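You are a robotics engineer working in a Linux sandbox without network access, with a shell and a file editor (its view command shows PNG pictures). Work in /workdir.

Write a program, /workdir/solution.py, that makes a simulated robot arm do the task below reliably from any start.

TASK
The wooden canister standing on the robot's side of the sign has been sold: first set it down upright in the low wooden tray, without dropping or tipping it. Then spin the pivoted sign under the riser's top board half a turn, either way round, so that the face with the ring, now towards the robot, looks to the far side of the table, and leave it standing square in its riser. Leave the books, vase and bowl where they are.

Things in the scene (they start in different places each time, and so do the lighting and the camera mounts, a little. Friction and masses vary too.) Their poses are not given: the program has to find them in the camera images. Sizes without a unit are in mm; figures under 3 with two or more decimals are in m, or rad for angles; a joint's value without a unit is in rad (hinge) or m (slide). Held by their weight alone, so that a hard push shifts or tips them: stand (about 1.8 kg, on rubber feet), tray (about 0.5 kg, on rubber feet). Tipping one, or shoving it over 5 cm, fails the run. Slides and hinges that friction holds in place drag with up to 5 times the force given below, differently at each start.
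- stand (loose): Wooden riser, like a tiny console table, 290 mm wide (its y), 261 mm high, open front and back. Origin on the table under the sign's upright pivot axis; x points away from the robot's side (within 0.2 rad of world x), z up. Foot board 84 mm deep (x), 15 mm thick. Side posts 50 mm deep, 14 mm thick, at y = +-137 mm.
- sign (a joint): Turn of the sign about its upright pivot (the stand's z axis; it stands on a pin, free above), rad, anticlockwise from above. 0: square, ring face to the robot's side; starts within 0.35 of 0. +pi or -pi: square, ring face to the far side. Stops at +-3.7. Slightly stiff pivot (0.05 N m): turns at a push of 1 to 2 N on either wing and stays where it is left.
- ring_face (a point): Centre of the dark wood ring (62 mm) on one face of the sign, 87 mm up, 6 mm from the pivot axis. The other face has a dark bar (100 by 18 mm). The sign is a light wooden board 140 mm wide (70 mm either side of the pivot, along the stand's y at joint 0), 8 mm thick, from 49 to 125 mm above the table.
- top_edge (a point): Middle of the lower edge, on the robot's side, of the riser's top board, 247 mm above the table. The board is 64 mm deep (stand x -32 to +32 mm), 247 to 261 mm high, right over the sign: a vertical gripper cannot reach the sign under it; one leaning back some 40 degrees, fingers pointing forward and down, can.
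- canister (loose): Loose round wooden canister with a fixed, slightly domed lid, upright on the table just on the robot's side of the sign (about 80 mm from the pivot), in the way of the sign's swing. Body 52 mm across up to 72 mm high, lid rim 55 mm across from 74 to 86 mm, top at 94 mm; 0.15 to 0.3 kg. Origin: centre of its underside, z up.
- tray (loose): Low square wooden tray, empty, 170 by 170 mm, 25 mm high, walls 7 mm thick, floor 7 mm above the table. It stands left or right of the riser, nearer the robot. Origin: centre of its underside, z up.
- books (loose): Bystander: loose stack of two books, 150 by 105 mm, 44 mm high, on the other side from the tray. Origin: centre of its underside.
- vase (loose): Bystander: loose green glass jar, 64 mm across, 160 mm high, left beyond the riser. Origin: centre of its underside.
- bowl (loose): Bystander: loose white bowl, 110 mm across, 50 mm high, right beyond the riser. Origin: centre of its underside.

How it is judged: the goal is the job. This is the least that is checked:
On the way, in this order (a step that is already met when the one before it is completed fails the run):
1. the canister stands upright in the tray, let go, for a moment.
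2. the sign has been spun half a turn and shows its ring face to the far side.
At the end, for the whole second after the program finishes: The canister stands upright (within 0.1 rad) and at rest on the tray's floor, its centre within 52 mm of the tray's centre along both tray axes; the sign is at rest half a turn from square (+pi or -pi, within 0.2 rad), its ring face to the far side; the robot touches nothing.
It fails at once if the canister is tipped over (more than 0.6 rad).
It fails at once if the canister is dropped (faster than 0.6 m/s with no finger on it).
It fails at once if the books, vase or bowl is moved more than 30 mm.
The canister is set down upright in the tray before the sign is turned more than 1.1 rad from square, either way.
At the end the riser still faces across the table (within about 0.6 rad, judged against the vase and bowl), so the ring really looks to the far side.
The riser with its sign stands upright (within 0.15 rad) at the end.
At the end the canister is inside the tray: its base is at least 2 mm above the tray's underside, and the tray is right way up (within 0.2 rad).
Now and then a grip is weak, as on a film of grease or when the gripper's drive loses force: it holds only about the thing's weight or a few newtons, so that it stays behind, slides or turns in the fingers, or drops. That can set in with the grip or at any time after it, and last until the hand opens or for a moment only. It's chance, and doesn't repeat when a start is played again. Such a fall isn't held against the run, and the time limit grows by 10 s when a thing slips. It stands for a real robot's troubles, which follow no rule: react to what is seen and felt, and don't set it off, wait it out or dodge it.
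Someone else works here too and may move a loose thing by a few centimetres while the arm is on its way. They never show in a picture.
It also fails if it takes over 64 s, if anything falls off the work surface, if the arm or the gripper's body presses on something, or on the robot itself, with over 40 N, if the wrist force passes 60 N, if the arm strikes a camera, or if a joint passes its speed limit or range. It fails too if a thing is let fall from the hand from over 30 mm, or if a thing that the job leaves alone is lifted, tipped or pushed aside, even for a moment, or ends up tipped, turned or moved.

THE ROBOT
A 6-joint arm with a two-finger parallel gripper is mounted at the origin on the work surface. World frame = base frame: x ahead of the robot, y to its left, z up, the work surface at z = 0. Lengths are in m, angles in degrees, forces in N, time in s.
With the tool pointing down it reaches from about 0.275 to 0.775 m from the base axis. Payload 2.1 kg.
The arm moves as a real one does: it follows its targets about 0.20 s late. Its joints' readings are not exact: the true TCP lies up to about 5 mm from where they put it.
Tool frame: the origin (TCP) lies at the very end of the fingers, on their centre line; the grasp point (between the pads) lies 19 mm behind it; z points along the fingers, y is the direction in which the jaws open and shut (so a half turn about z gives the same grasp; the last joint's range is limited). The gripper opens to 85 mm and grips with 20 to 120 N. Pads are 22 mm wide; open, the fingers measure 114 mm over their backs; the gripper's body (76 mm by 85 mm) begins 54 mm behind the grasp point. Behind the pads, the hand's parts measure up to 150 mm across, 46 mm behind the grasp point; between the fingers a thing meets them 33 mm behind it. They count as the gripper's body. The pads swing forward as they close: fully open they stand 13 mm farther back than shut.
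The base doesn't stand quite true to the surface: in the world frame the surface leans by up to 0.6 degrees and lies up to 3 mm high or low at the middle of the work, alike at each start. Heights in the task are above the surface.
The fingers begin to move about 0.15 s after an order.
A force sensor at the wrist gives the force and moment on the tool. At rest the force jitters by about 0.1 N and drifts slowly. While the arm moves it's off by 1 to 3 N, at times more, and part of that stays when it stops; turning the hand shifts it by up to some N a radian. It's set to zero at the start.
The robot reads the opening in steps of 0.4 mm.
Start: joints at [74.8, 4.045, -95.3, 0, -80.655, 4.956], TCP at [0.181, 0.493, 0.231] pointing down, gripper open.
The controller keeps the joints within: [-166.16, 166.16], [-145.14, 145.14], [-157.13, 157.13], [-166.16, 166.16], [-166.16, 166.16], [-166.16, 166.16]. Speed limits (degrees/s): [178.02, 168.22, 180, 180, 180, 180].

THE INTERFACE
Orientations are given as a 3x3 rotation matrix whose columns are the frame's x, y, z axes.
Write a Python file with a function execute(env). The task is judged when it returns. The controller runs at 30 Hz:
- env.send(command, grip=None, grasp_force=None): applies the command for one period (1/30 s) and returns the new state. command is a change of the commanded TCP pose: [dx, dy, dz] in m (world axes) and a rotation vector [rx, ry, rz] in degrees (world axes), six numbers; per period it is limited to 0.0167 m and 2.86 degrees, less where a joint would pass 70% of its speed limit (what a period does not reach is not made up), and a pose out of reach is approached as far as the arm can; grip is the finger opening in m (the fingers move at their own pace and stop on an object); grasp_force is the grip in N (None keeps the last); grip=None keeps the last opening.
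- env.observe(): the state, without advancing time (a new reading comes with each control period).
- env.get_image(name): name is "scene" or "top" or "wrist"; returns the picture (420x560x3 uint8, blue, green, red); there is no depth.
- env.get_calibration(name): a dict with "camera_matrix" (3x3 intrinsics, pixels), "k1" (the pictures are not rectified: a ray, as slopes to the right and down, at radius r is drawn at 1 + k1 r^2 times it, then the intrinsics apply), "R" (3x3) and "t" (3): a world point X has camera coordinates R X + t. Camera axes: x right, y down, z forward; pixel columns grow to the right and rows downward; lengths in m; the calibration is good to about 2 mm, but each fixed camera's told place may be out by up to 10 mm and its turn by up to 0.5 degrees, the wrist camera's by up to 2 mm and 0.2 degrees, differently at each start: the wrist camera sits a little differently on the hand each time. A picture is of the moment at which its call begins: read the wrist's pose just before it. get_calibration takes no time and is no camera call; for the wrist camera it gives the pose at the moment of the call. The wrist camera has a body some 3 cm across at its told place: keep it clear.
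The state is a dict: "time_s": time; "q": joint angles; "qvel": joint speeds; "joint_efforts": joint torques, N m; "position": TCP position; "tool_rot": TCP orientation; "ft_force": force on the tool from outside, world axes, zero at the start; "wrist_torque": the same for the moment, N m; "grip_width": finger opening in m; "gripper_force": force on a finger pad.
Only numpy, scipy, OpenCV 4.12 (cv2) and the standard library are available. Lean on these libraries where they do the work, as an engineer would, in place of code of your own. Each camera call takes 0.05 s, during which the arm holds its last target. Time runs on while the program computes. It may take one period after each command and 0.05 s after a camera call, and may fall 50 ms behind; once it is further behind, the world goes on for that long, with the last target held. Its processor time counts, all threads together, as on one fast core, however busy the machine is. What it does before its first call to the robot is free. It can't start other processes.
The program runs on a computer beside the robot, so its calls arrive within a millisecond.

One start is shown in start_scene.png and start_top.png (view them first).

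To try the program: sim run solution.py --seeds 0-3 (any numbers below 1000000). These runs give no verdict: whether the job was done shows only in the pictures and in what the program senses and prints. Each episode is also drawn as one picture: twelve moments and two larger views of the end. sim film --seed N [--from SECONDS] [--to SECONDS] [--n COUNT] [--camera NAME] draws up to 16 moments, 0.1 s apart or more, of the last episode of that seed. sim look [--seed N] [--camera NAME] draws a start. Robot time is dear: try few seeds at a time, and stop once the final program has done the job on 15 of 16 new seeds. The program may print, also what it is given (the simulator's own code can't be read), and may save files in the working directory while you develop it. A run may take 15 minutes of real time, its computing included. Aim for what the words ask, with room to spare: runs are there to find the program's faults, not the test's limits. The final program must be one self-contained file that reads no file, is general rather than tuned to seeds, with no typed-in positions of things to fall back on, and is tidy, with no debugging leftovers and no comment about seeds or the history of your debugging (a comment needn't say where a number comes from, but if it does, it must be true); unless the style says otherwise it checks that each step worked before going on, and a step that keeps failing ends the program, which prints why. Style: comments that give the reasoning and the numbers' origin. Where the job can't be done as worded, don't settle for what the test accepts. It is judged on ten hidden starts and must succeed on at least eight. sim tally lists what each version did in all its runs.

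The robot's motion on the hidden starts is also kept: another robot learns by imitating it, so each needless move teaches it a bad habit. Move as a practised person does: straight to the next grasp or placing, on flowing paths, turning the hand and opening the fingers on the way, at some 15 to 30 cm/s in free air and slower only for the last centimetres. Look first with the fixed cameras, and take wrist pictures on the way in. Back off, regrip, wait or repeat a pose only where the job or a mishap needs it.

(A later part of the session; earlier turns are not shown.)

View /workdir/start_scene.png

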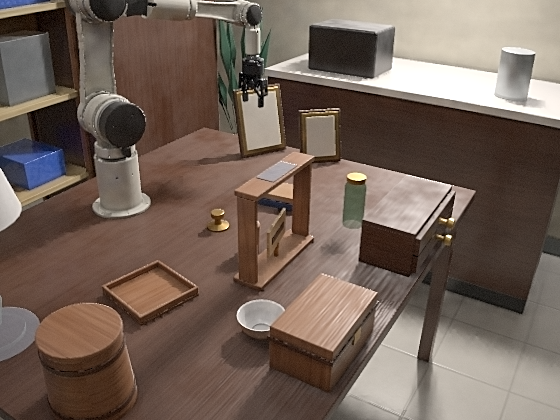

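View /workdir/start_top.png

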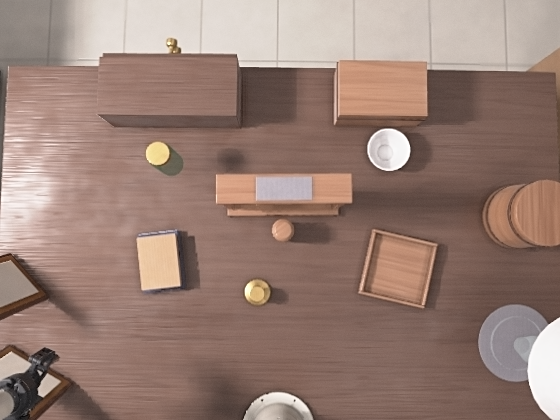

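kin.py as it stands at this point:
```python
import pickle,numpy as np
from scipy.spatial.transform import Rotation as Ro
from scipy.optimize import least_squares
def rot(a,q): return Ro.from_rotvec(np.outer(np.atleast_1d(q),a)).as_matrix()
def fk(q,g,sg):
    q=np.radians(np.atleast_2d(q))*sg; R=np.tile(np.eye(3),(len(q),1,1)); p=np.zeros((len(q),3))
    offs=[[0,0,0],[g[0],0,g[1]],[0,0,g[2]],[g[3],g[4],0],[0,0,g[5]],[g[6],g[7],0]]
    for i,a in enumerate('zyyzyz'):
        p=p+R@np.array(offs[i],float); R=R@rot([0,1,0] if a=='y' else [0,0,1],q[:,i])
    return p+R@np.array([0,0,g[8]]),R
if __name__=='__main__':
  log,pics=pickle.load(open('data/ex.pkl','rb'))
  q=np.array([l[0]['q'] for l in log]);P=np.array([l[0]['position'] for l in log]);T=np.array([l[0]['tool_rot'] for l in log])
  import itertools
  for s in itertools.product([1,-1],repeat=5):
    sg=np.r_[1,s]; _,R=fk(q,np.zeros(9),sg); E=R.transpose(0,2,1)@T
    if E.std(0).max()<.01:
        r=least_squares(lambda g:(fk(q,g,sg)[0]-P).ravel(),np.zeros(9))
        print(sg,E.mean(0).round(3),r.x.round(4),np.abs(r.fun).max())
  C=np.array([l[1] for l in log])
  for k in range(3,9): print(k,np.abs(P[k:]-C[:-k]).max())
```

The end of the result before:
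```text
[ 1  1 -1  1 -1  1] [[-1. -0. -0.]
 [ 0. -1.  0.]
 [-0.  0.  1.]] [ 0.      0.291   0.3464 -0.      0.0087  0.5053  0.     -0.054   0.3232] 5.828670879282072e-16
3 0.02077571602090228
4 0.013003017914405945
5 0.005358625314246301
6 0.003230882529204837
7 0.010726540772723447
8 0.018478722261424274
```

```bash
cd /workdir; cat > vis.py <<'E'
import cv2
import numpy as np
from scipy.optimize import least_squares
from scipy.spatial.transform import Rotation

cv2.setNumThreads(1)    # all threads' time is charged, so more of them gain nothing

# ---------------------------------------------------------------------------
# Shapes. Sizes are from the task text unless noted. A pose is the array
# (x, y, z, yaw) of a thing's origin in the world; a box is (centre, half sizes).
# ---------------------------------------------------------------------------
MM = 1e-3


def box(x0, x1, y0, y1, z0, z1):
    """A box from its extents in mm."""
    low, high = np.array([x0, y0, z0]) * MM, np.array([x1, y1, z1]) * MM
    return (low + high) / 2, (high - low) / 2


RISER_BOXES = [box(-42, 42, -145, 145, 3, 15),      # foot board; its 3 mm feet are judged from pictures
               box(-25, 25, 130, 144, 15, 247), box(-25, 25, -144, -130, 15, 247),
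               box(-32, 32, -145, 145, 247, 261)]
SIGN_BOX = box(-4, 4, -70, 70, 49, 125)
CANISTER_BOX = box(-27, 27, -27, 27, 0, 92)         # only for what it hides
TRAY_FLOOR = 7 * MM
FACE_HEIGHT = 87 * MM                               # centre of the ring and of the bar


def turn_z(points, angle):
    c, s = np.cos(angle), np.sin(angle)
    return points @ np.array([[c, s, 0], [-s, c, 0], [0, 0, 1]])


def to_world(pose, points):
    return turn_z(points, pose[3]) + pose[:3]


def to_local(pose, points):
    return turn_z(points - pose[:3], -pose[3])


def line_edge(a, b, spacing):
    """An edge is an (n, 2, 3) array: sample points, each with a second point 1 mm along it."""
    length = np.linalg.norm(b - a)
    n = max(1, round(length / spacing))
    points = a + np.outer((np.arange(n) + 0.5) / n, b - a)
    return np.stack([points, points + (b - a) / length * MM], 1)


def arc_edge(radius, z, start, end, n):
    angles = np.linspace(start, end, n)[:, None] + [0, MM / radius]
    return np.stack([radius * np.cos(angles), radius * np.sin(angles), np.full_like(angles, z)], -1)


def box_edges(shape, eye, spacing):
    """The edges of a box that border a face turned to the eye."""
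    centre, half = shape
    edges = []
    for i, j, k in ((0, 1, 2), (1, 2, 0), (2, 0, 1)):
        for sj, sk in ((-1, -1), (-1, 1), (1, -1), (1, 1)):
            if half[i] > 8 * MM and (sj * (eye - centre)[j] > half[j] or sk * (eye - centre)[k] > half[k]):
                corner = np.zeros(3)
                corner[[j, k]] = sj * half[j], sk * half[k]
                along = np.eye(3)[i] * half[i]
                edges.append(line_edge(centre + corner - along, centre + corner + along, spacing))
    return np.concatenate(edges)


def hidden_by(shape, eye, points):
    """Which points the box hides from the eye (slab test; shrunk 1 mm so as not to hide its own edges)."""
    centre, half = shape
    rays = points - eye + 1e-12
    a, b = (centre - half + MM - eye) / rays, (centre + half - MM - eye) / rays
    enter, leave = np.minimum(a, b).max(1), np.maximum(a, b).min(1)
    return (enter < leave) & (enter < 1) & (leave > 0)


def riser_outline(eye):
    edges = np.concatenate([box_edges(b, eye, 14 * MM) for b in RISER_BOXES])
    return edges[~np.any([hidden_by(b, eye, edges[:, 0]) for b in RISER_BOXES], 0)]


def sign_outline(eye):
    return box_edges(SIGN_BOX, eye, 7 * MM)


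def tray_outline(eye):
    """The rim's outer and inner edges."""
    corners = np.array([[1, 1], [-1, 1], [-1, -1], [1, -1], [1, 1]])
    return np.concatenate([line_edge(np.r_[half * a, 25] * MM, np.r_[half * b, 25] * MM, 14 * MM)
                           for half in (85, 78) for a, b in zip(corners, corners[1:])])


def canister_outline(eye):
    """The silhouette: far half of the lid's top, near half of its underside, the sides and the foot."""
    near, reach = np.arctan2(eye[1], eye[0]), np.hypot(eye[0], eye[1])
    edges = [arc_edge(27.2 * MM, 85 * MM, near + 1.5, near + 2 * np.pi - 1.5, 24),
             arc_edge(27.5 * MM, 75 * MM, near - 1.4, near + 1.4, 14)]
    if reach > 0.25 * eye[2]:       # from steeper above, the lid hides the body
        side = np.arccos(26 * MM / reach)
        edges.append(arc_edge(25.7 * MM, MM, near - side, near + side, 14))
        for angle in (near - side, near + side):
            foot = 26 * MM * np.array([np.cos(angle), np.sin(angle), 0])
            edges.append(line_edge(foot, foot + [0, 0, 60 * MM], 10 * MM))
    return np.concatenate(edges)


def hand_boxes(opening):
    """The fingers and their links in the tool frame, a little oversize."""
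    gap = opening / 2 / MM - 2
    return [box(-15, 15, gap, gap + 20, -50, 2), box(-15, 15, -gap - 20, -gap, -50, 2),
            box(-22, 22, -78, 78, -120, -45)]


# ---------------------------------------------------------------------------
# Vision: slide a thing's projected edges over a picture until they lie on its edges.
# ---------------------------------------------------------------------------
LOG_TABLE = np.log(np.arange(256, dtype=np.float32) + 12)   # the offset tames noise in the dark
DIRECTIONS = 8
CLEAR_EDGE = 0.035      # step in log colour per pixel at which an edge counts half


class View:
    """One picture with its calibration and its edge maps."""

    def __init__(self, calibration, image):
        self.R, self.t = np.array(calibration["R"]), np.array(calibration["t"])
        self.K, self.k1 = np.array(calibration["camera_matrix"]), calibration["k1"]
        self.eye = -self.R.T @ self.t
        self.blockers = []      # (rotation, origin, box) of whatever may stand in the way
        # Log brightness makes an edge as strong in shadow as in light; the red/blue
        # ratio tells the orange wood from the table where both are equally bright.
        blue, green, red = cv2.split(cv2.GaussianBlur(cv2.LUT(image, LOG_TABLE), (5, 5), 0.9))
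        self.brightness = (red + green) / 2
        planes = (self.brightness, 1.5 * (red - blue))
        self.gradient = cv2.merge([cv2.Sobel(p, -1, dx, 1 - dx, scale=1 / 8) for p in planes for dx in (1, 0)])

    def project(self, points):
        local = points @ self.R.T + self.t
        slopes = local[..., :2] / np.maximum(local[..., 2:], 0.02)
        radius2 = slopes[..., :1] ** 2 + slopes[..., 1:] ** 2
        return slopes * (1 + self.k1 * radius2) * self.K.diagonal()[:2] + self.K[:2, 2]

    def add_blocker(self, pose, shape):
        self.blockers.append((turn_z(np.eye(3), pose[3]).T, pose[:3], shape))

    def sees(self, points):
        pixels = self.project(points)
        seen = np.all((pixels > 4) & (pixels < np.array(self.brightness.shape[::-1]) - 5), 1)
        for rotation, origin, shape in self.blockers:
            seen &= ~hidden_by(shape, (self.eye - origin) @ rotation, (points - origin) @ rotation)
        return seen

    def normals(self, edges):
        """Pixel positions of edge samples and unit normals to the edges there."""
        pixels = self.project(edges)
        along = pixels[..., 1, :] - pixels[..., 0, :]
        along /= np.linalg.norm(along, axis=-1, keepdims=True) + 1e-9
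        return pixels[..., 0, :], along[..., ::-1] * [1, -1]

    def edge_strength(self, pixels, normals):
        """Colour step across the normals less that along the edge, at (n, m, 2) pixels."""
        g = cv2.remap(self.gradient, pixels.astype(np.float32), None, cv2.INTER_LINEAR)
        nx, ny = normals[:, :1].astype(np.float32), normals[:, 1:].astype(np.float32)
        across = np.hypot(g[..., 0] * nx + g[..., 1] * ny, g[..., 2] * nx + g[..., 3] * ny)
        along = np.hypot(g[..., 1] * nx - g[..., 0] * ny, g[..., 3] * nx - g[..., 2] * ny)
        return np.maximum(across - along, 0)
E
cat > z.py <<'E'
import pickle,cv2,numpy as np
log,pics=pickle.load(open('data/ex.pkl','rb'))
cv2.imwrite('pics/a.png',np.vstack([cv2.resize(pics[i]['wrist'][1],None,fx=2.4,fy=2.4,interpolation=cv2.INTER_CUBIC) for i in (2,4)]))
E
python3 z.py
```

View /workdir/pics/a.png

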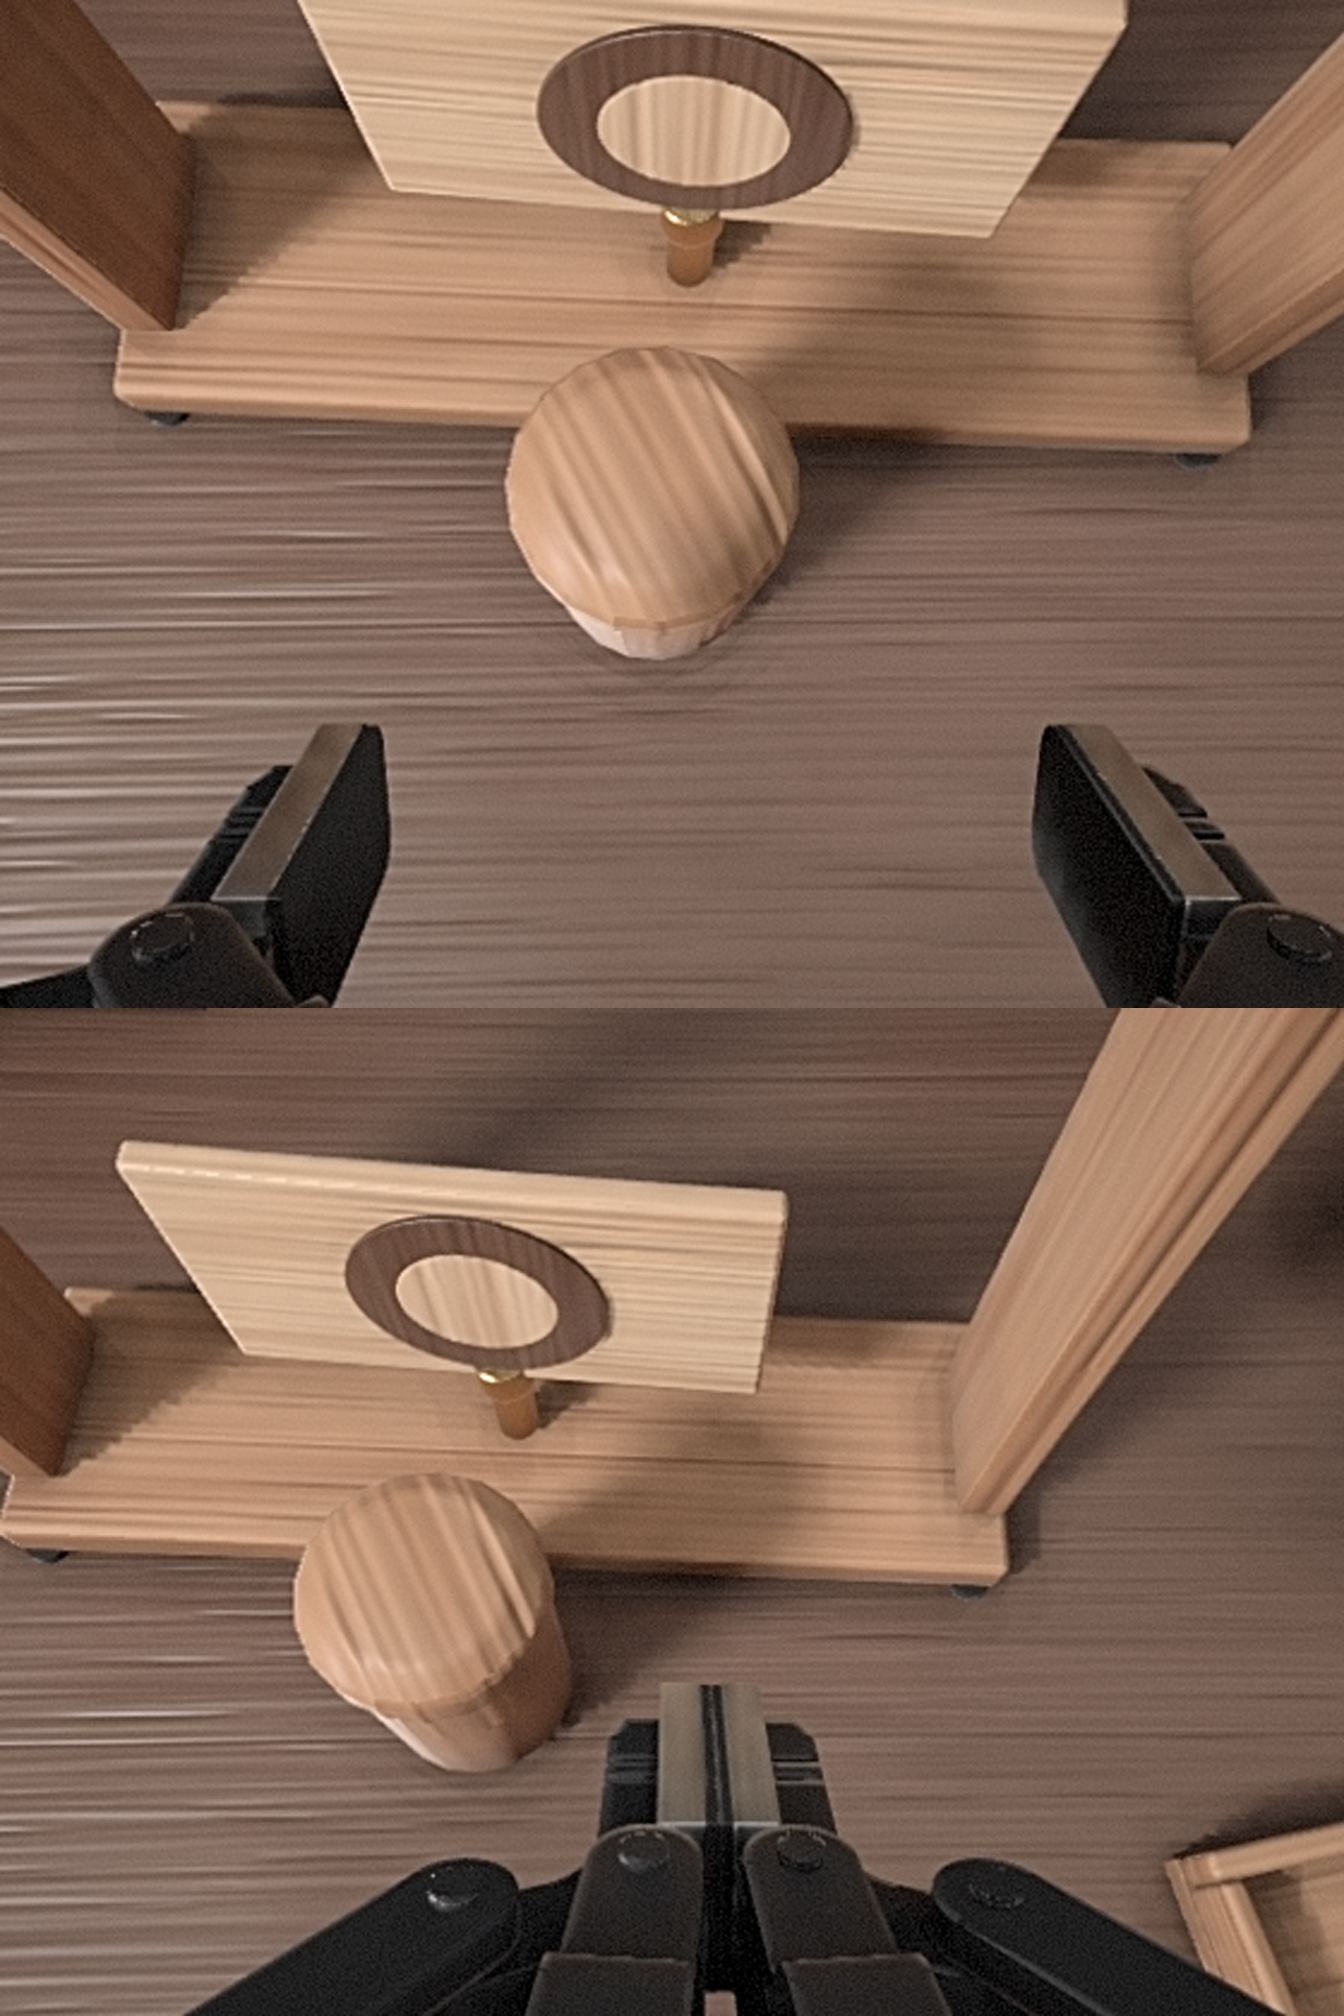

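```bash
cd /workdir; cat > z.py <<'E'
import pickle,cv2,numpy as np
log,pics=pickle.load(open('data/ex.pkl','rb'))
ims=[pics[i]['wrist'][1] for i in (2,3,4)]+[pickle.load(open(f'data/s{i}.pkl','rb'))['top'][1] for i in (5,9)]
rows=[]
for im in ims:
    f=cv2.GaussianBlur(im.astype(np.float32),(5,5),.9); b,g,r=cv2.split(f)
    a=np.log(np.maximum(r-b,0)+15); c=np.log((r+12)/(b+12)); d=np.log((g+12)/(b+12))
    rows.append(np.hstack([(a-3.2)*160,c*350,d*600]))
cv2.imwrite('pics/a.png',np.clip(np.vstack(rows),0,255).astype(np.uint8))
E
python3 z.py
```

View /workdir/pics/a.png

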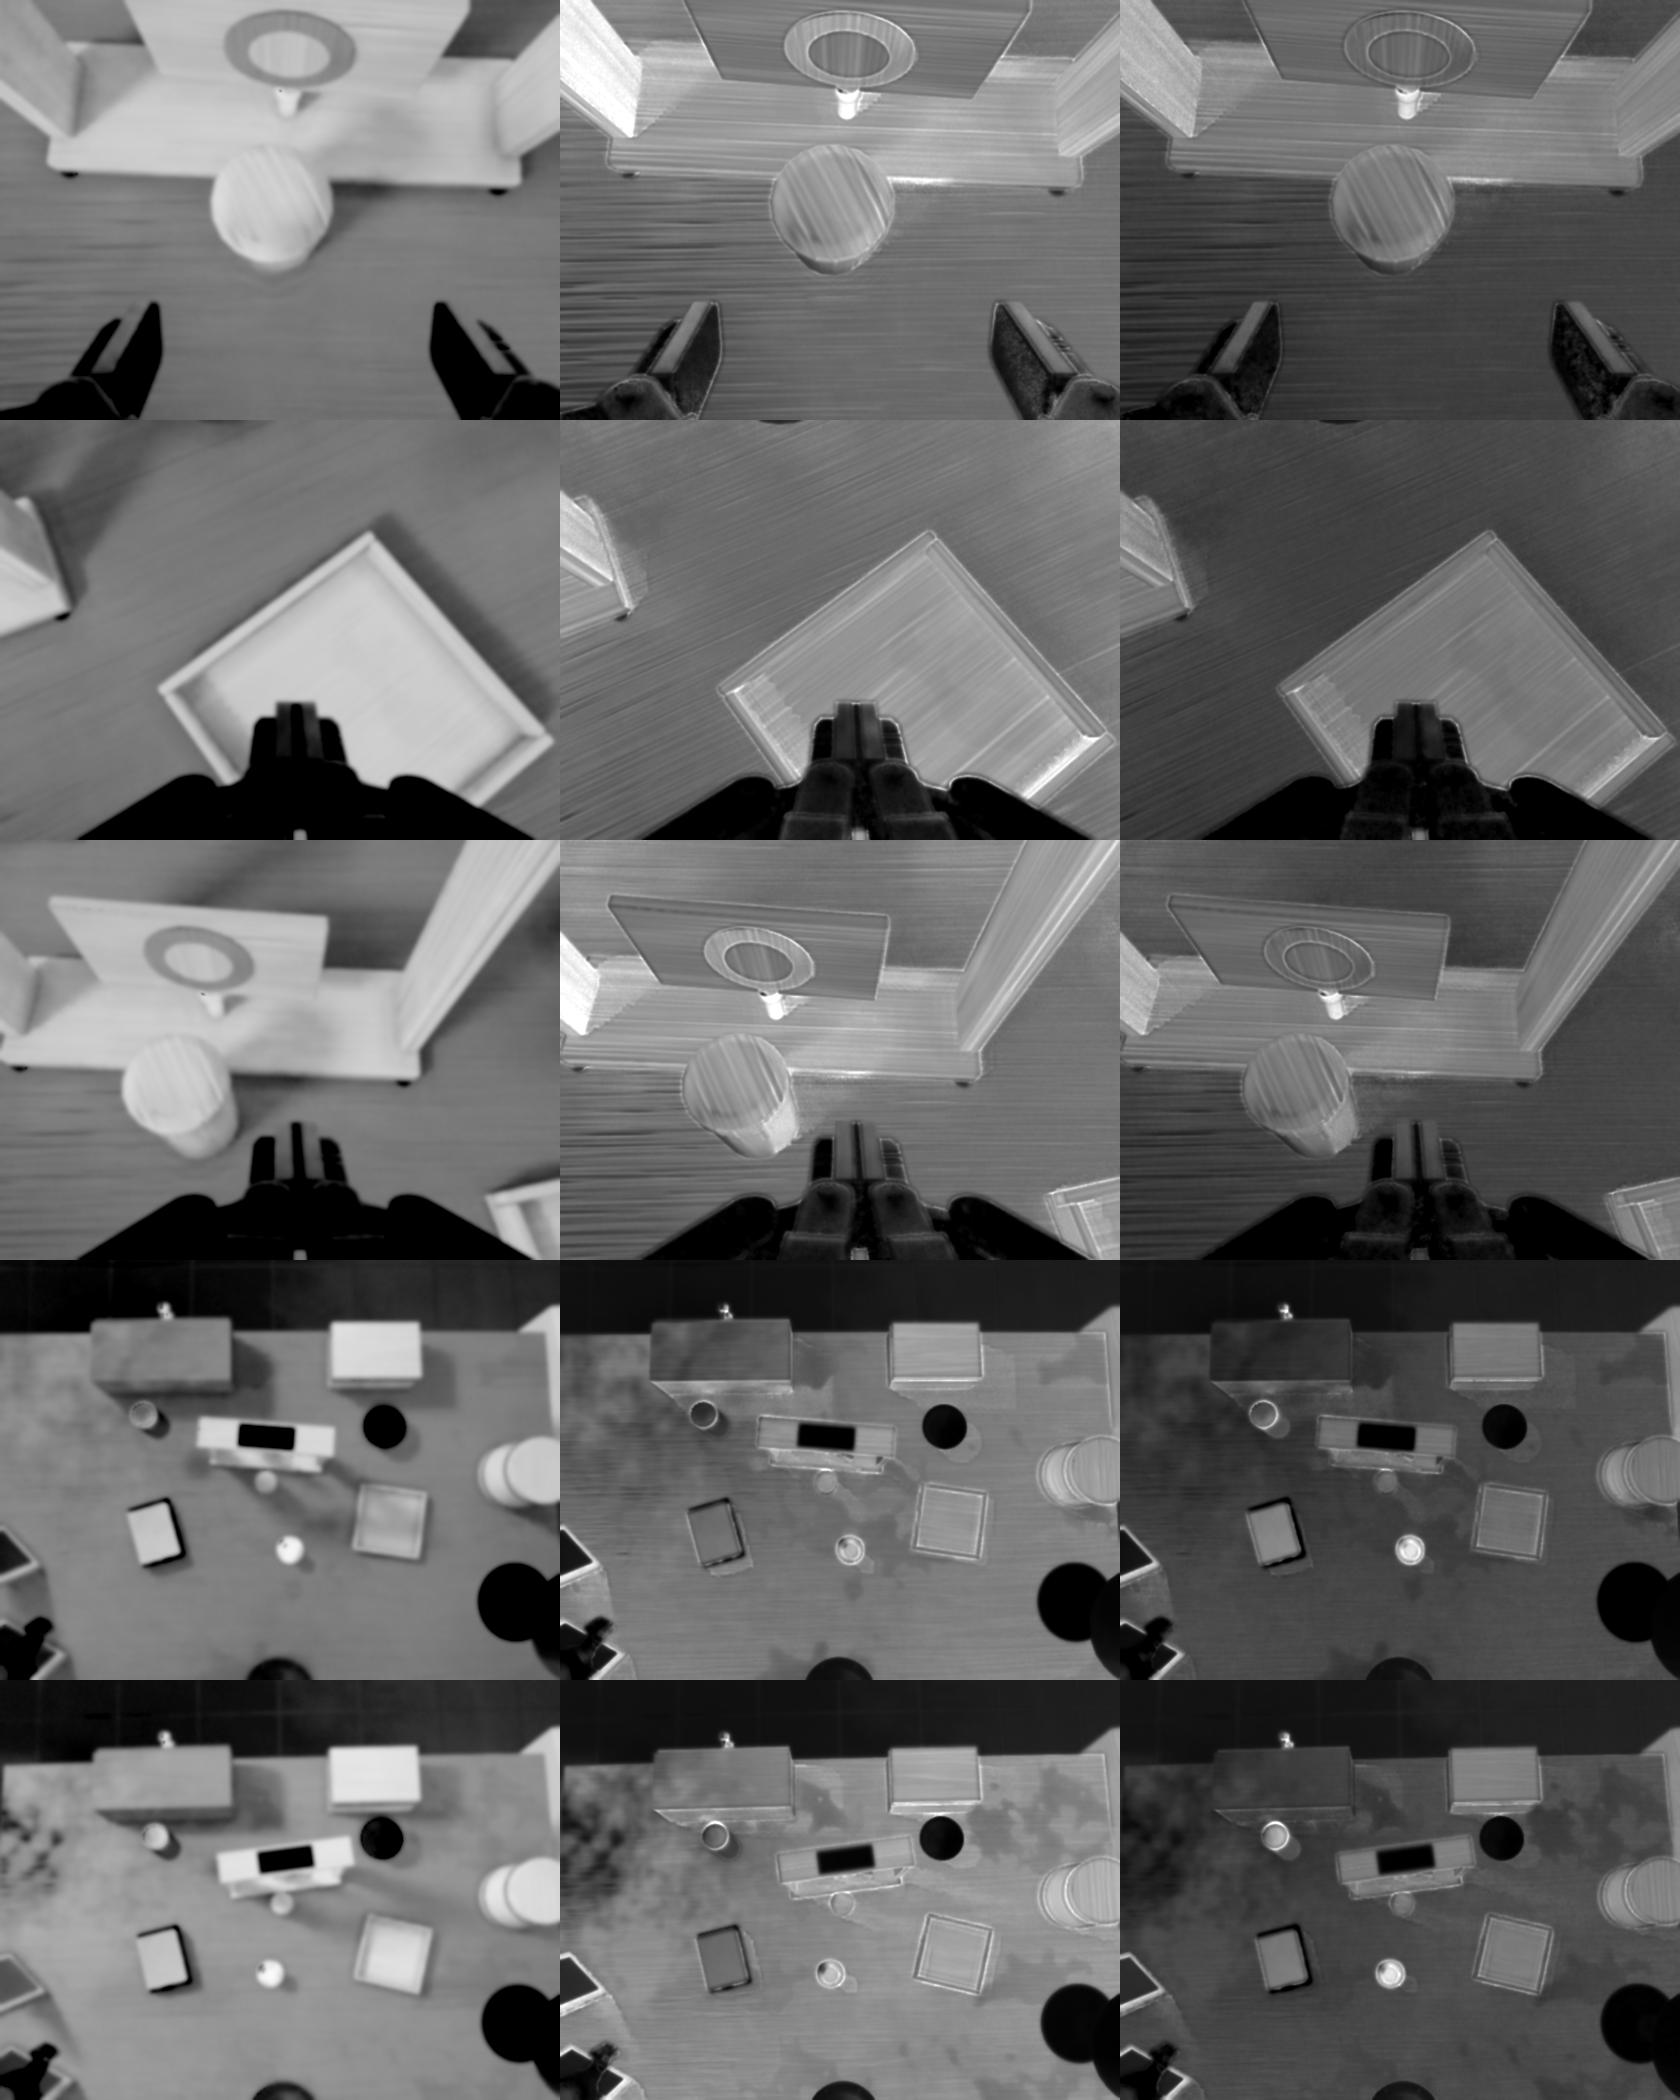

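```bash
cd /workdir; cat > vis.py <<'E'
import cv2
import numpy as np
from scipy.ndimage import convolve1d
from scipy.optimize import least_squares
from scipy.spatial.transform import Rotation

cv2.setNumThreads(1)    # the time of all threads is charged, so more of them gain nothing

MM = 1e-3
DEG = np.pi / 180


# -----------------------------------------------------------------------------
# Shapes. Sizes are those of the task text unless noted. A pose is the array
# (x, y, z, yaw) of a thing's origin in the world.
# -----------------------------------------------------------------------------
def box(x0, x1, y0, y1, z0, z1):
    """(centre, half sizes) of a box, from its extents in mm."""
    low, high = np.array([x0, y0, z0]) * MM, np.array([x1, y1, z1]) * MM
    return (low + high) / 2, (high - low) / 2


# The foot board and the tray stand on feet, judged from the pictures to be 3 mm high.
RISER_BOXES = [box(-42, 42, -145, 145, 3, 15), box(-32, 32, -145, 145, 247, 261),
               box(-25, 25, 130, 144, 15, 247), box(-25, 25, -144, -130, 15, 247)]
SIGN_BOX = box(-4, 4, -70, 70, 49, 125)
TRAY_BOX = box(-85, 85, -85, 85, 3, 25)
CANISTER_BOX = box(-28, 28, -28, 28, 0, 90)
TRAY_FLOOR = 7 * MM


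def turn_z(points, angle):
    c, s = np.cos(angle), np.sin(angle)
    return points @ np.array([[c, s, 0], [-s, c, 0], [0, 0, 1]])


def to_world(pose, points):
    return turn_z(points, pose[3]) + pose[:3]


def to_local(pose, points):
    return turn_z(points - pose[:3], -pose[3])


def corners(shape):
    centre, half = shape
    return centre + half * (np.indices((2, 2, 2)).reshape(3, -1).T * 2 - 1)


def edge_samples(points, along, outward):
    """An outline is an (n, 3, 3) array: each point, a point 1 mm along the edge, and one 1 mm outside it."""
    return np.stack([points, points + along * MM, points + outward * MM], 1)


def box_outline(shape, eye, spacing):
    """The silhouette of a box: the edges between a face turned to the eye and one turned away."""
    centre, half = shape
    axes, parts = np.eye(3), []
    for i, j, k in ((0, 1, 2), (1, 2, 0), (2, 0, 1)):
        n = max(1, round(2 * half[i] / spacing))
        for sj, sk in ((-1, -1), (-1, 1), (1, -1), (1, 1)):
            if (sj * (eye - centre)[j] > half[j]) != (sk * (eye - centre)[k] > half[k]):
                outward = sj * axes[j] + sk * axes[k]
                offsets = np.outer((2 * np.arange(n) + 1) / n - 1, axes[i]) + outward
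                # The edges are rounded, which takes about half a millimetre off each face's reach.
                parts.append(edge_samples(centre + offsets * half - 0.5 * MM * outward, axes[i], outward))
    return np.concatenate(parts)


def in_line_with(shape, eye, points):
    """Whether the lines from the eye through the points meet the box (slab test)."""
    centre, half = shape
    rays = points - eye + 1e-12
    a, b = (centre - half - eye) / rays, (centre + half - eye) / rays
    return np.minimum(a, b).max(1) < np.maximum(a, b).min(1)


def riser_outline(eye):
    """Only edges with the table behind them: wood against the same wood hardly shows."""
    edges = np.concatenate([box_outline(b, eye, 9 * MM) for b in RISER_BOXES])
    beside = edges[:, 0] + 3 * (edges[:, 2] - edges[:, 0])
    return edges[~np.any([in_line_with(b, eye, beside) for b in RISER_BOXES], 0)]


def sign_outline(eye):
    return box_outline(SIGN_BOX, eye, 7 * MM)


def tray_outline(eye):
    return box_outline(TRAY_BOX, eye, 9 * MM)


def canister_outline(eye):
    """The convex hull, as seen from the eye, of the circles that bound lid and body."""
    angles = np.arange(48) * 2 * np.pi / 48
    circles = ((25.6, 0.5), (27.2, 74), (27.2, 86), (20, 91.5))     # radius, height; the last is the dome
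    points = np.concatenate([np.c_[r * np.cos(angles), r * np.sin(angles), np.full(48, z)] for r, z in circles]) * MM
    shadow = (points - eye)[:, :2] / (eye[2] - points[:, 2:])
    hull = points[cv2.convexHull(shadow.astype(np.float32), returnPoints=False)[:, 0]]
    steps = np.roll(hull, -1, 0) - hull
    lengths = np.linalg.norm(steps, axis=1)
    starts = np.cumsum(lengths) - lengths
    at = np.arange(0, lengths.sum(), 4 * MM)
    i = np.searchsorted(starts, at, "right") - 1
    along = steps[i] / lengths[i, None]
    points = hull[i] + along * (at - starts[i])[:, None]
    outward = points - [0, 0, 47 * MM]
    return edge_samples(points, along, outward / np.linalg.norm(outward, axis=1, keepdims=True))


def hand_boxes(opening):
    """The fingers and their links in the tool frame, a little oversize."""
    gap = opening / 2 / MM - 2
    return [box(-14, 14, gap, gap + 20, -50, 2), box(-14, 14, -gap - 20, -gap, -50, 2),
            box(-20, 20, -76, 76, -80, -48)]


# -----------------------------------------------------------------------------
# Vision: a thing's outline is projected into a picture, tried on a grid of poses,
# and the best pose is then fitted to the picture's edges.
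# -----------------------------------------------------------------------------
class View:
    """One picture with its calibration."""

    def __init__(self, calibration, image):
        self.R, self.t = np.array(calibration["R"]), np.array(calibration["t"])
        self.K, self.k1 = np.array(calibration["camera_matrix"]), calibration["k1"]
        self.eye = -self.R.T @ self.t
        blue, green, red = cv2.split(cv2.GaussianBlur(image.astype(np.float32), (5, 5), 0.9))
        # Red less blue is blind to white glare and is higher on all the wooden things than on
        # the table. Logarithms make an edge as strong in shade as in light; the offsets tame noise.
        self.warmth = cv2.log(np.maximum(red - blue, 0) + 15)
        self.brightness = cv2.log(green + 12)
        self.clear = np.zeros(green.shape, np.float32)      # 1 where nothing known is in the way
        self.clear[4:-4, 4:-4] = 1

    def project(self, points):
        local = (points.reshape(-1, 3) @ self.R.T + self.t).astype(np.float32)
        depth = np.maximum(local[:, 2], 0.02)
        u, v = local[:, 0] / depth, local[:, 1] / depth
        bend = 1 + self.k1 * np.minimum(u * u + v * v, 1.5)     # capped far outside the picture
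        pixels = np.stack([u * bend * self.K[0, 0] + self.K[0, 2], v * bend * self.K[1, 1] + self.K[1, 2]], 1)
        return pixels.reshape(*points.shape[:-1], 2)

    def block(self, points):
        """Leave out the part of the picture that a convex thing with these corners covers."""
        cv2.fillConvexPoly(self.clear, cv2.convexHull(self.project(points).astype(np.int32)), 0)

    def pixels_and_normals(self, outline):
        pixels, ahead, outside = np.moveaxis(self.project(outline), 1, 0)
        normals = (ahead - pixels)[:, ::-1] * [1, -1]
        normals *= np.sign(np.sum(normals * (outside - pixels), 1, keepdims=True))
        return pixels, normals / (np.linalg.norm(normals, axis=1, keepdims=True) + 1e-9)

    def pixels_per_metre(self, point):
        return self.K[0, 0] / np.linalg.norm(point - self.eye)


def sample(plane, pixels):
    return cv2.remap(plane, np.atleast_2d(pixels).astype(np.float32), None, cv2.INTER_LINEAR)


def grid(x_range, y_range, step):
    x, y = np.meshgrid(np.arange(x_range[0], x_range[1] + step / 2, step),
                       np.arange(y_range[0], y_range[1] + step / 2, step))
    return np.c_[x.ravel(), y.ravel(), np.zeros(x.size)]


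def search(view, plane, outline_of, pose, shifts, turns, step, count=40):
    """The pose, among the shifts and turns of `pose`, whose outline best has the plane higher inside than outside."""
    probe = max(2.0, 0.8 * step * view.pixels_per_metre(pose[:3]))    # far enough to span the grid's gaps
    best_score, best = -np.inf, pose
    for turn in turns:
        turned = pose + [0, 0, 0, turn]
        outline = to_world(turned, outline_of(to_local(turned, view.eye)))
        pixels = view.project(outline[:, 0])
        outline = outline[np.all((pixels > -60) & (pixels < np.add(plane.shape[::-1], 60)), 1)]
        if len(outline) < 8:
            continue
        outline = outline[np.linspace(0, len(outline) - 1, min(count, len(outline))).astype(int)]
        normals = view.pixels_and_normals(outline)[1] * probe
        pixels = view.project(outline[:, 0] + shifts[:, None])
        inner, outer = pixels - normals, pixels + normals
        clear = sample(view.clear, inner) * sample(view.clear, outer)
        # Saturating the contrast keeps a few strong edges from outvoting a whole faint outline.
        votes = np.tanh((sample(plane, inner) - sample(plane, outer)) / 0.25) * clear
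        scores = votes.sum(1) / (clear.sum(1) + 0.3 * len(outline))
        if scores.max() > best_score:
            best_score, best = scores.max(), turned + np.r_[shifts[scores.argmax()], 0]
    return best


def nearest_edges(view, pixels, normals, reach):
    """Along each normal, the offset in pixels of the likeliest edge within reach, and its strength."""
    offsets = np.arange(-np.ceil(reach) - 1, np.ceil(reach) + 1.1, 0.5)
    lines = pixels[:, None] + normals[:, None] * offsets[:, None]
    warm, bright = sample(view.warmth, lines), sample(view.brightness, lines)
    strength = np.maximum(warm[:, :-2] - warm[:, 2:], 0) + 0.7 * np.abs(bright[:, :-2] - bright[:, 2:])
    offsets = offsets[1:-1]
    peak = (strength * np.exp(-0.5 * (offsets / reach) ** 2))[:, 1:-1].argmax(1) + 1
    before, top, after = (strength[np.arange(len(peak)), peak + k] for k in (-1, 0, 1))
    between = np.clip(0.25 * (before - after) / np.minimum(before - 2 * top + after, -1e-6), -0.25, 0.25)
    return offsets[peak] + between, top * sample(view.clear, lines).min(1)


def refine(view, outline_at, start, spread, step):
    """Fit the parameters of an outline to the picture, holding them to `start` within `spread`.

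    Returns them with the share of the visible outline that lies on an edge (0 if too little is visible).
    """
    params = np.array(start, float)
    for reach in np.geomspace(max(3.0, step * view.pixels_per_metre(params[:3])), 2.5, 3):
        pixels, normals = view.pixels_and_normals(outline_at(params))
        visible = sample(view.clear, pixels)[0] > 0.5
        if visible.sum() < 20:
            return params, 0.0
        pixels, normals = pixels[visible], normals[visible]
        offsets, strength = nearest_edges(view, pixels, normals, reach)
        weights = strength / (strength + 0.05)
        # Over a few pixels the projection is linear in the parameters (taken in units of their spread).
        slopes = np.stack([np.sum((view.project(outline_at(params + d)[visible, 0]) - pixels) * normals, 1) * 10
                           for d in np.diag(spread) / 10], 1)
        A = np.vstack([slopes * weights[:, None], np.eye(len(params))])
        b = np.r_[offsets * weights, (start - params) / spread]
        change = least_squares(lambda d: A @ d - b, np.zeros(len(params)), lambda d: A.copy(),
                               loss="cauchy", f_scale=reach / 3, max_nfev=8).x
        params += change * spread
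    on_edge = (np.abs(offsets - slopes @ change) < 1.5) & (strength > 0.025)
    return params, on_edge.mean()


def locate(view, outline_of, pose, shifts, turns, step, spread):
    """Search for a wooden thing around `pose` and refine the find. Returns its pose and the fit's support."""
    pose = search(view, view.warmth, outline_of, pose, shifts, turns, step)
    outline = outline_of(to_local(pose, view.eye))
    return refine(view, lambda p: to_world(p, outline), pose, np.array(spread), step)
E
cat > t1.py <<'E'
from vis import *
import pickle,time
def draw(im,v,outl,pose,col,s=2):
    for p in v.project(to_world(pose,outl(to_local(pose,v.eye)))[:,0]):
        if abs(p).max()<2000: cv2.circle(im,(int((p[0]+.5)*s),int((p[1]+.5)*s)),1,col,-1)
def survey(v):
    r,sr=locate(v,riser_outline,np.array([.6,0,0,0]),grid((-.15,.15),(-.15,.15),.008),np.arange(-4,5)*.06,.008,[.02,.02,.001,.1])
    c,sc=locate(v,canister_outline,np.r_[to_world(r,np.array([-.085,0,0])),0],grid((-.04,.025),(-.06,.06),.003),[0],.003,[.01,.01,.001,.001])
    ts=[locate(v,tray_outline,np.r_[r[0]-.15,r[1]+s*.28,0,0],grid((-.14,.14),(-.14,.14),.01),np.arange(-5,5)*9*DEG,.01,[.02,.02,.001,.1]) for s in (1,-1)]
    return r,sr,c,sc,ts
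if __name__=='__main__':
  np.set_printoptions(precision=3,suppress=True)
  o=[]
  for i in range(12):
    cal,im=pickle.load(open(f'data/s{i}.pkl','rb'))['top']; t0=time.process_time(); v=View(cal,im)
    r,sr,c,sc,ts=survey(v); t,st=max(ts,key=lambda a:a[1])
    print(i,r,round(sr,2),to_local(r,c[:3]),round(sc,2),to_local(r,t[:3]),t,[round(float(a[1]),2) for a in ts],round(time.process_time()-t0,3))
    im=cv2.resize(im,None,fx=2,fy=2);draw(im,v,riser_outline,r,(0,255,0));draw(im,v,canister_outline,c,(255,0,0));draw(im,v,tray_outline,t,(0,255,255));o.append(im[280:660,220:920])
  cv2.imwrite('pics/a.png',np.vstack([np.hstack(o[i:i+3]) for i in range(0,12,3)]))
  log,pics=pickle.load(open('data/ex.pkl','rb')); o=[]
  r0,_,c0,_,ts=survey(View(*pickle.load(open(f'data/s6.pkl','rb'))['top']))
  for p in pics:
    t0=time.process_time();v=View(*p['wrist']); t1=time.process_time()
    c,sc=locate(v,canister_outline,c0,grid((-.05,.05),(-.05,.05),.004),[0],.004,[.01,.01,.003,.001]);t2=time.process_time()
    v.block(to_world(c,corners(CANISTER_BOX)))
    r,sr=locate(v,riser_outline,r0,grid((-.05,.05),(-.05,.05),.005),[-.05,0,.05],.005,[.01,.01,.004,.05]);t3=time.process_time()
    print(c,sc,r,sr,t1-t0,t2-t1,t3-t2)
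    im=cv2.resize(p['wrist'][1],None,fx=2,fy=2);draw(im,v,riser_outline,r,(0,255,0));draw(im,v,canister_outline,c,(255,0,0));o.append(im)
  cv2.imwrite('pics/b.png',np.vstack([np.hstack([o[0],o[1]]),np.hstack([o[2],o[4]])]))
E
OMP_NUM_THREADS=1 python3 t1.py
```

View /workdir/pics/a.png

View /workdir/pics/b.png

```text
Traceback (most recent call last):
  File "/workdir/t1.py", line 16, in <module>
    r,sr,c,sc,ts=survey(v); t,st=max(ts,key=lambda a:a[1])
                 ~~~~~~^^^
  File "/workdir/t1.py", line 7, in survey
    r,sr=locate(v,riser_outline,np.array([.6,0,0,0]),grid((-.15,.15),(-.15,.15),.008),np.arange(-4,5)*.06,.008,[.02,.02,.001,.1])
         ~~~~~~^^^^^^^^^^^^^^^^^^^^^^^^^^^^^^^^^^^^^^^^^^^^^^^^^^^^^^^^^^^^^^^^^^^^^^^^^^^^^^^^^^^^^^^^^^^^^^^^^^^^^^^^^^^^^^^^^^
  File "/workdir/vis.py", line 236, in locate
    return refine(view, lambda p: to_world(p, outline), pose, np.array(spread), step)
  File "/workdir/vis.py", line 214, in refine
    visible = sample(view.clear, pixels)[0] > 0.5
              ~~~~~~^^^^^^^^^^^^^^^^^^^^
  File "/workdir/vis.py", line 160, in sample
    return cv2.remap(plane, np.atleast_2d(pixels).astype(np.float32), None, cv2.INTER_LINEAR)
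           ~~~~~~~~~^^^^^^^^^^^^^^^^^^^^^^^^^^^^^^^^^^^^^^^^^^^^^^^^^^^^^^^^^^^^^^^^^^^^^^^^^
cv2.error: OpenCV(4.12.0) /io/opencv/modules/imgproc/src/imgwarp.cpp:1821: error: (-215:Assertion failed) ((map1.type() == CV_32FC2 || map1.type() == CV_16SC2) && map2.empty()) || (map1.type() == CV_32FC1 && map2.type() == CV_32FC1) in function 'remap'
```

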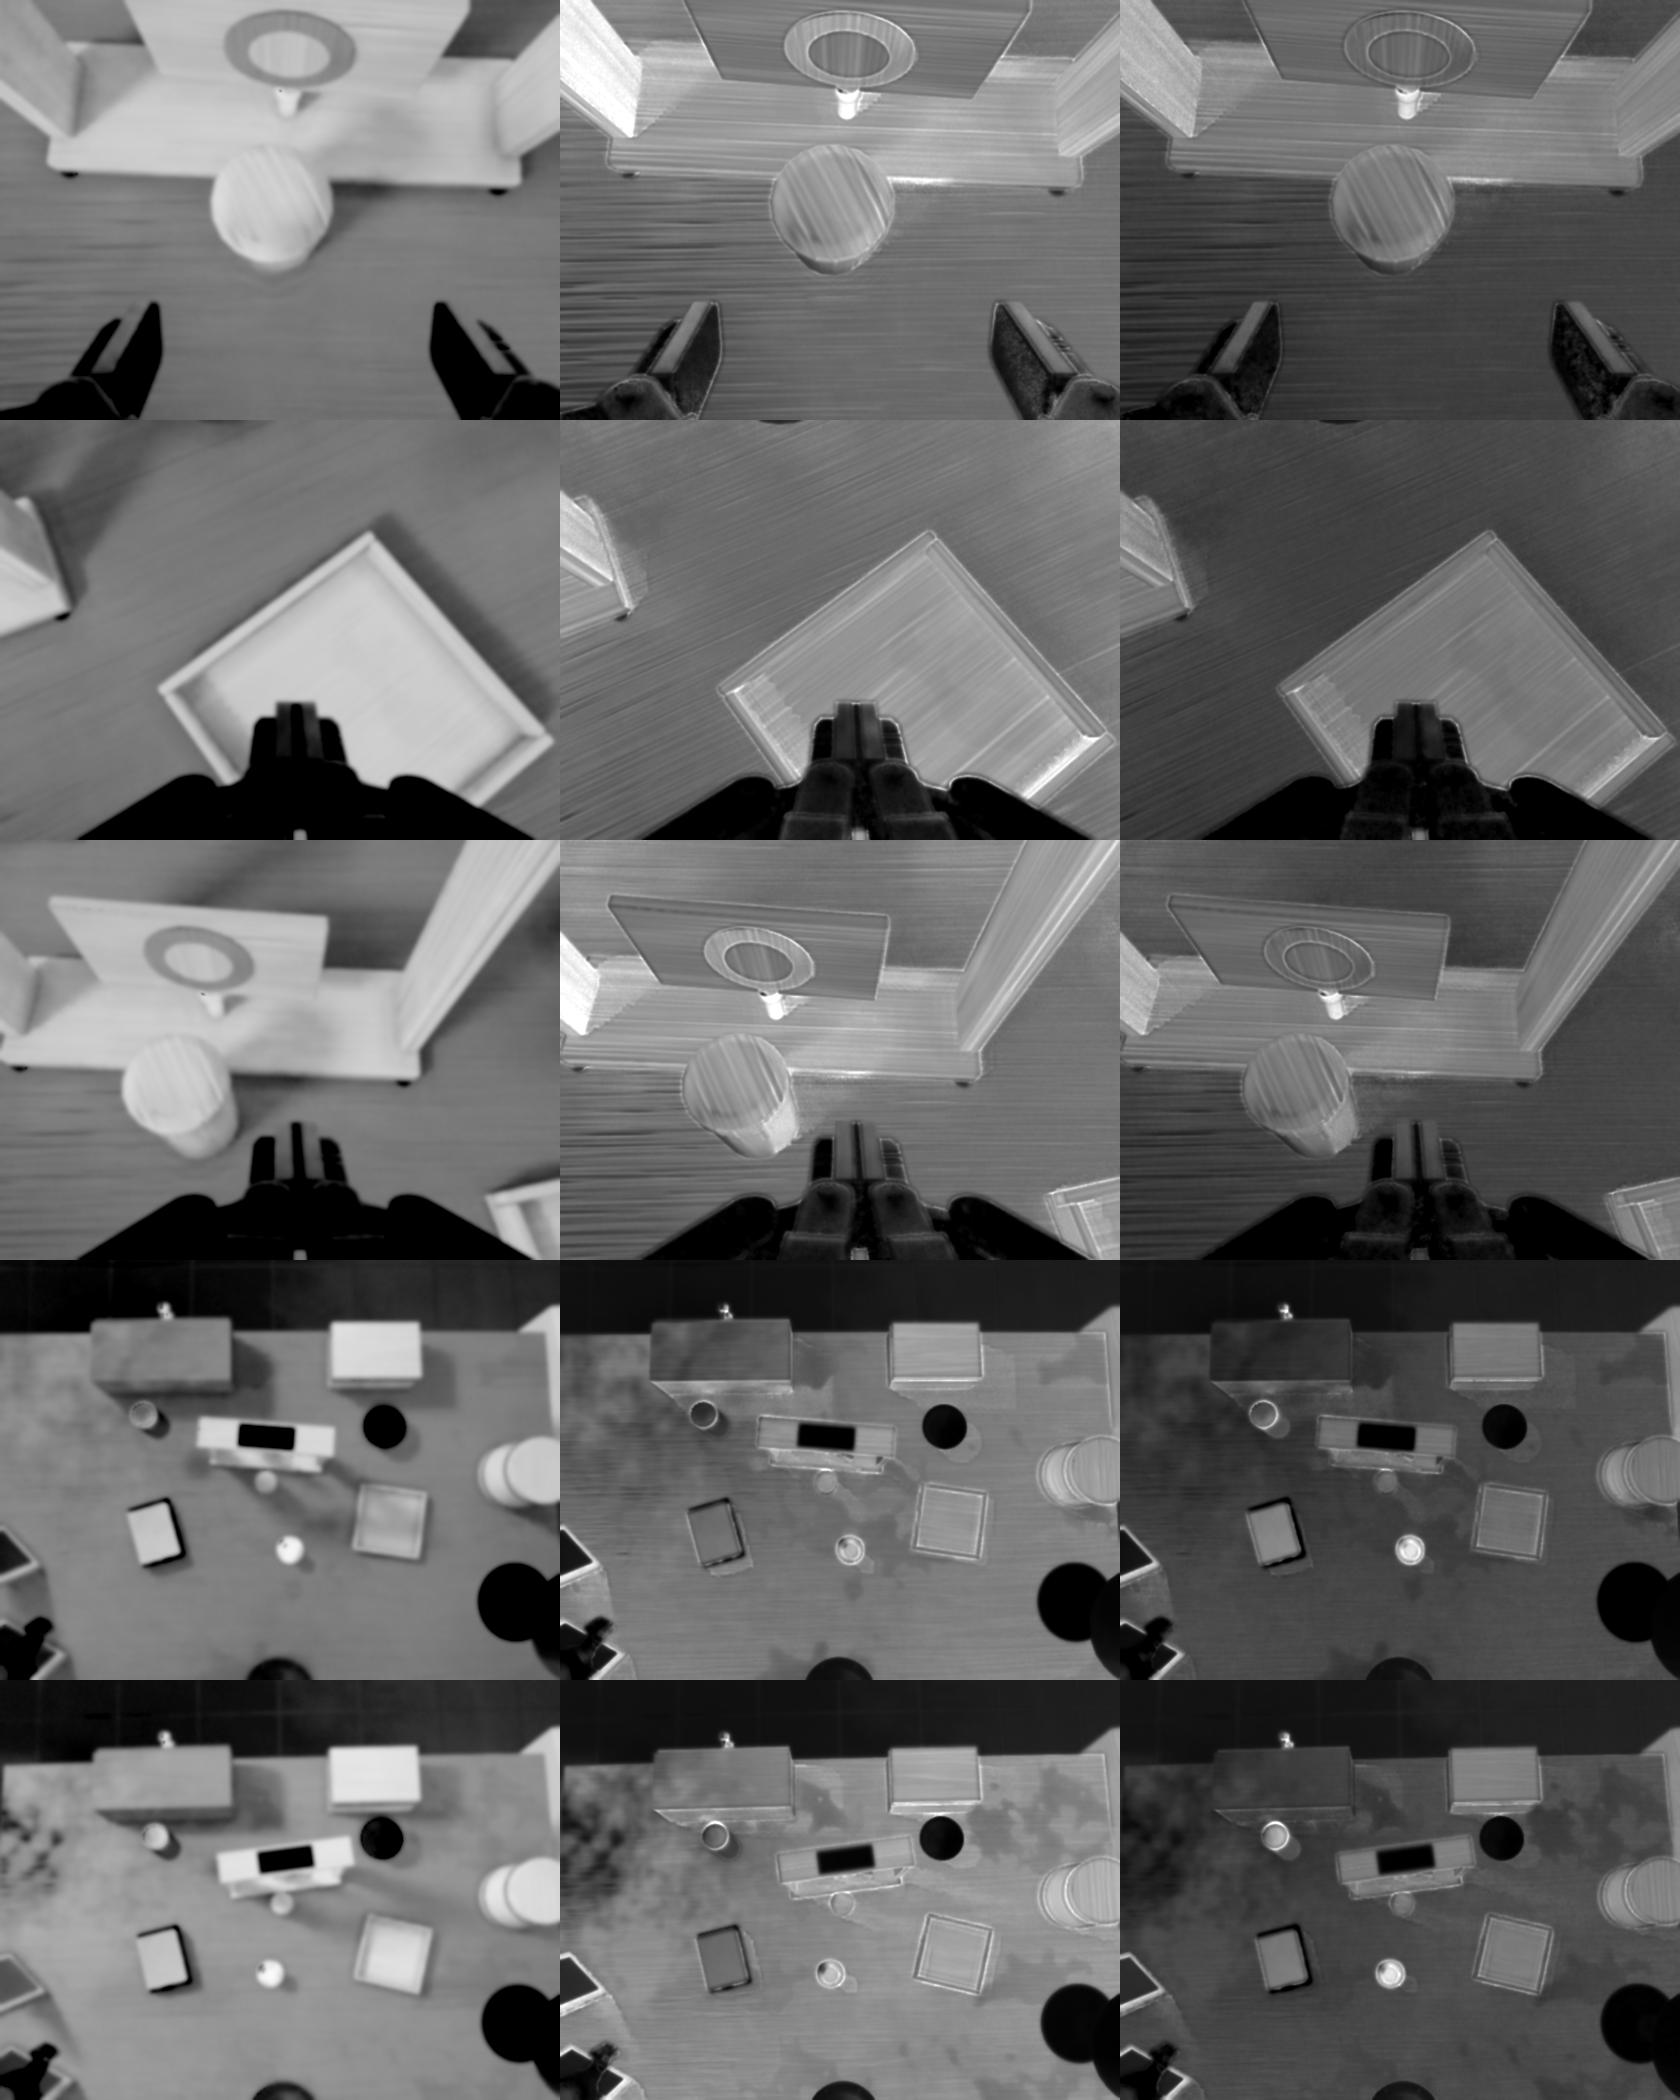

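```text
The path /workdir/pics/b.png does not exist. Please provide a valid path.
```

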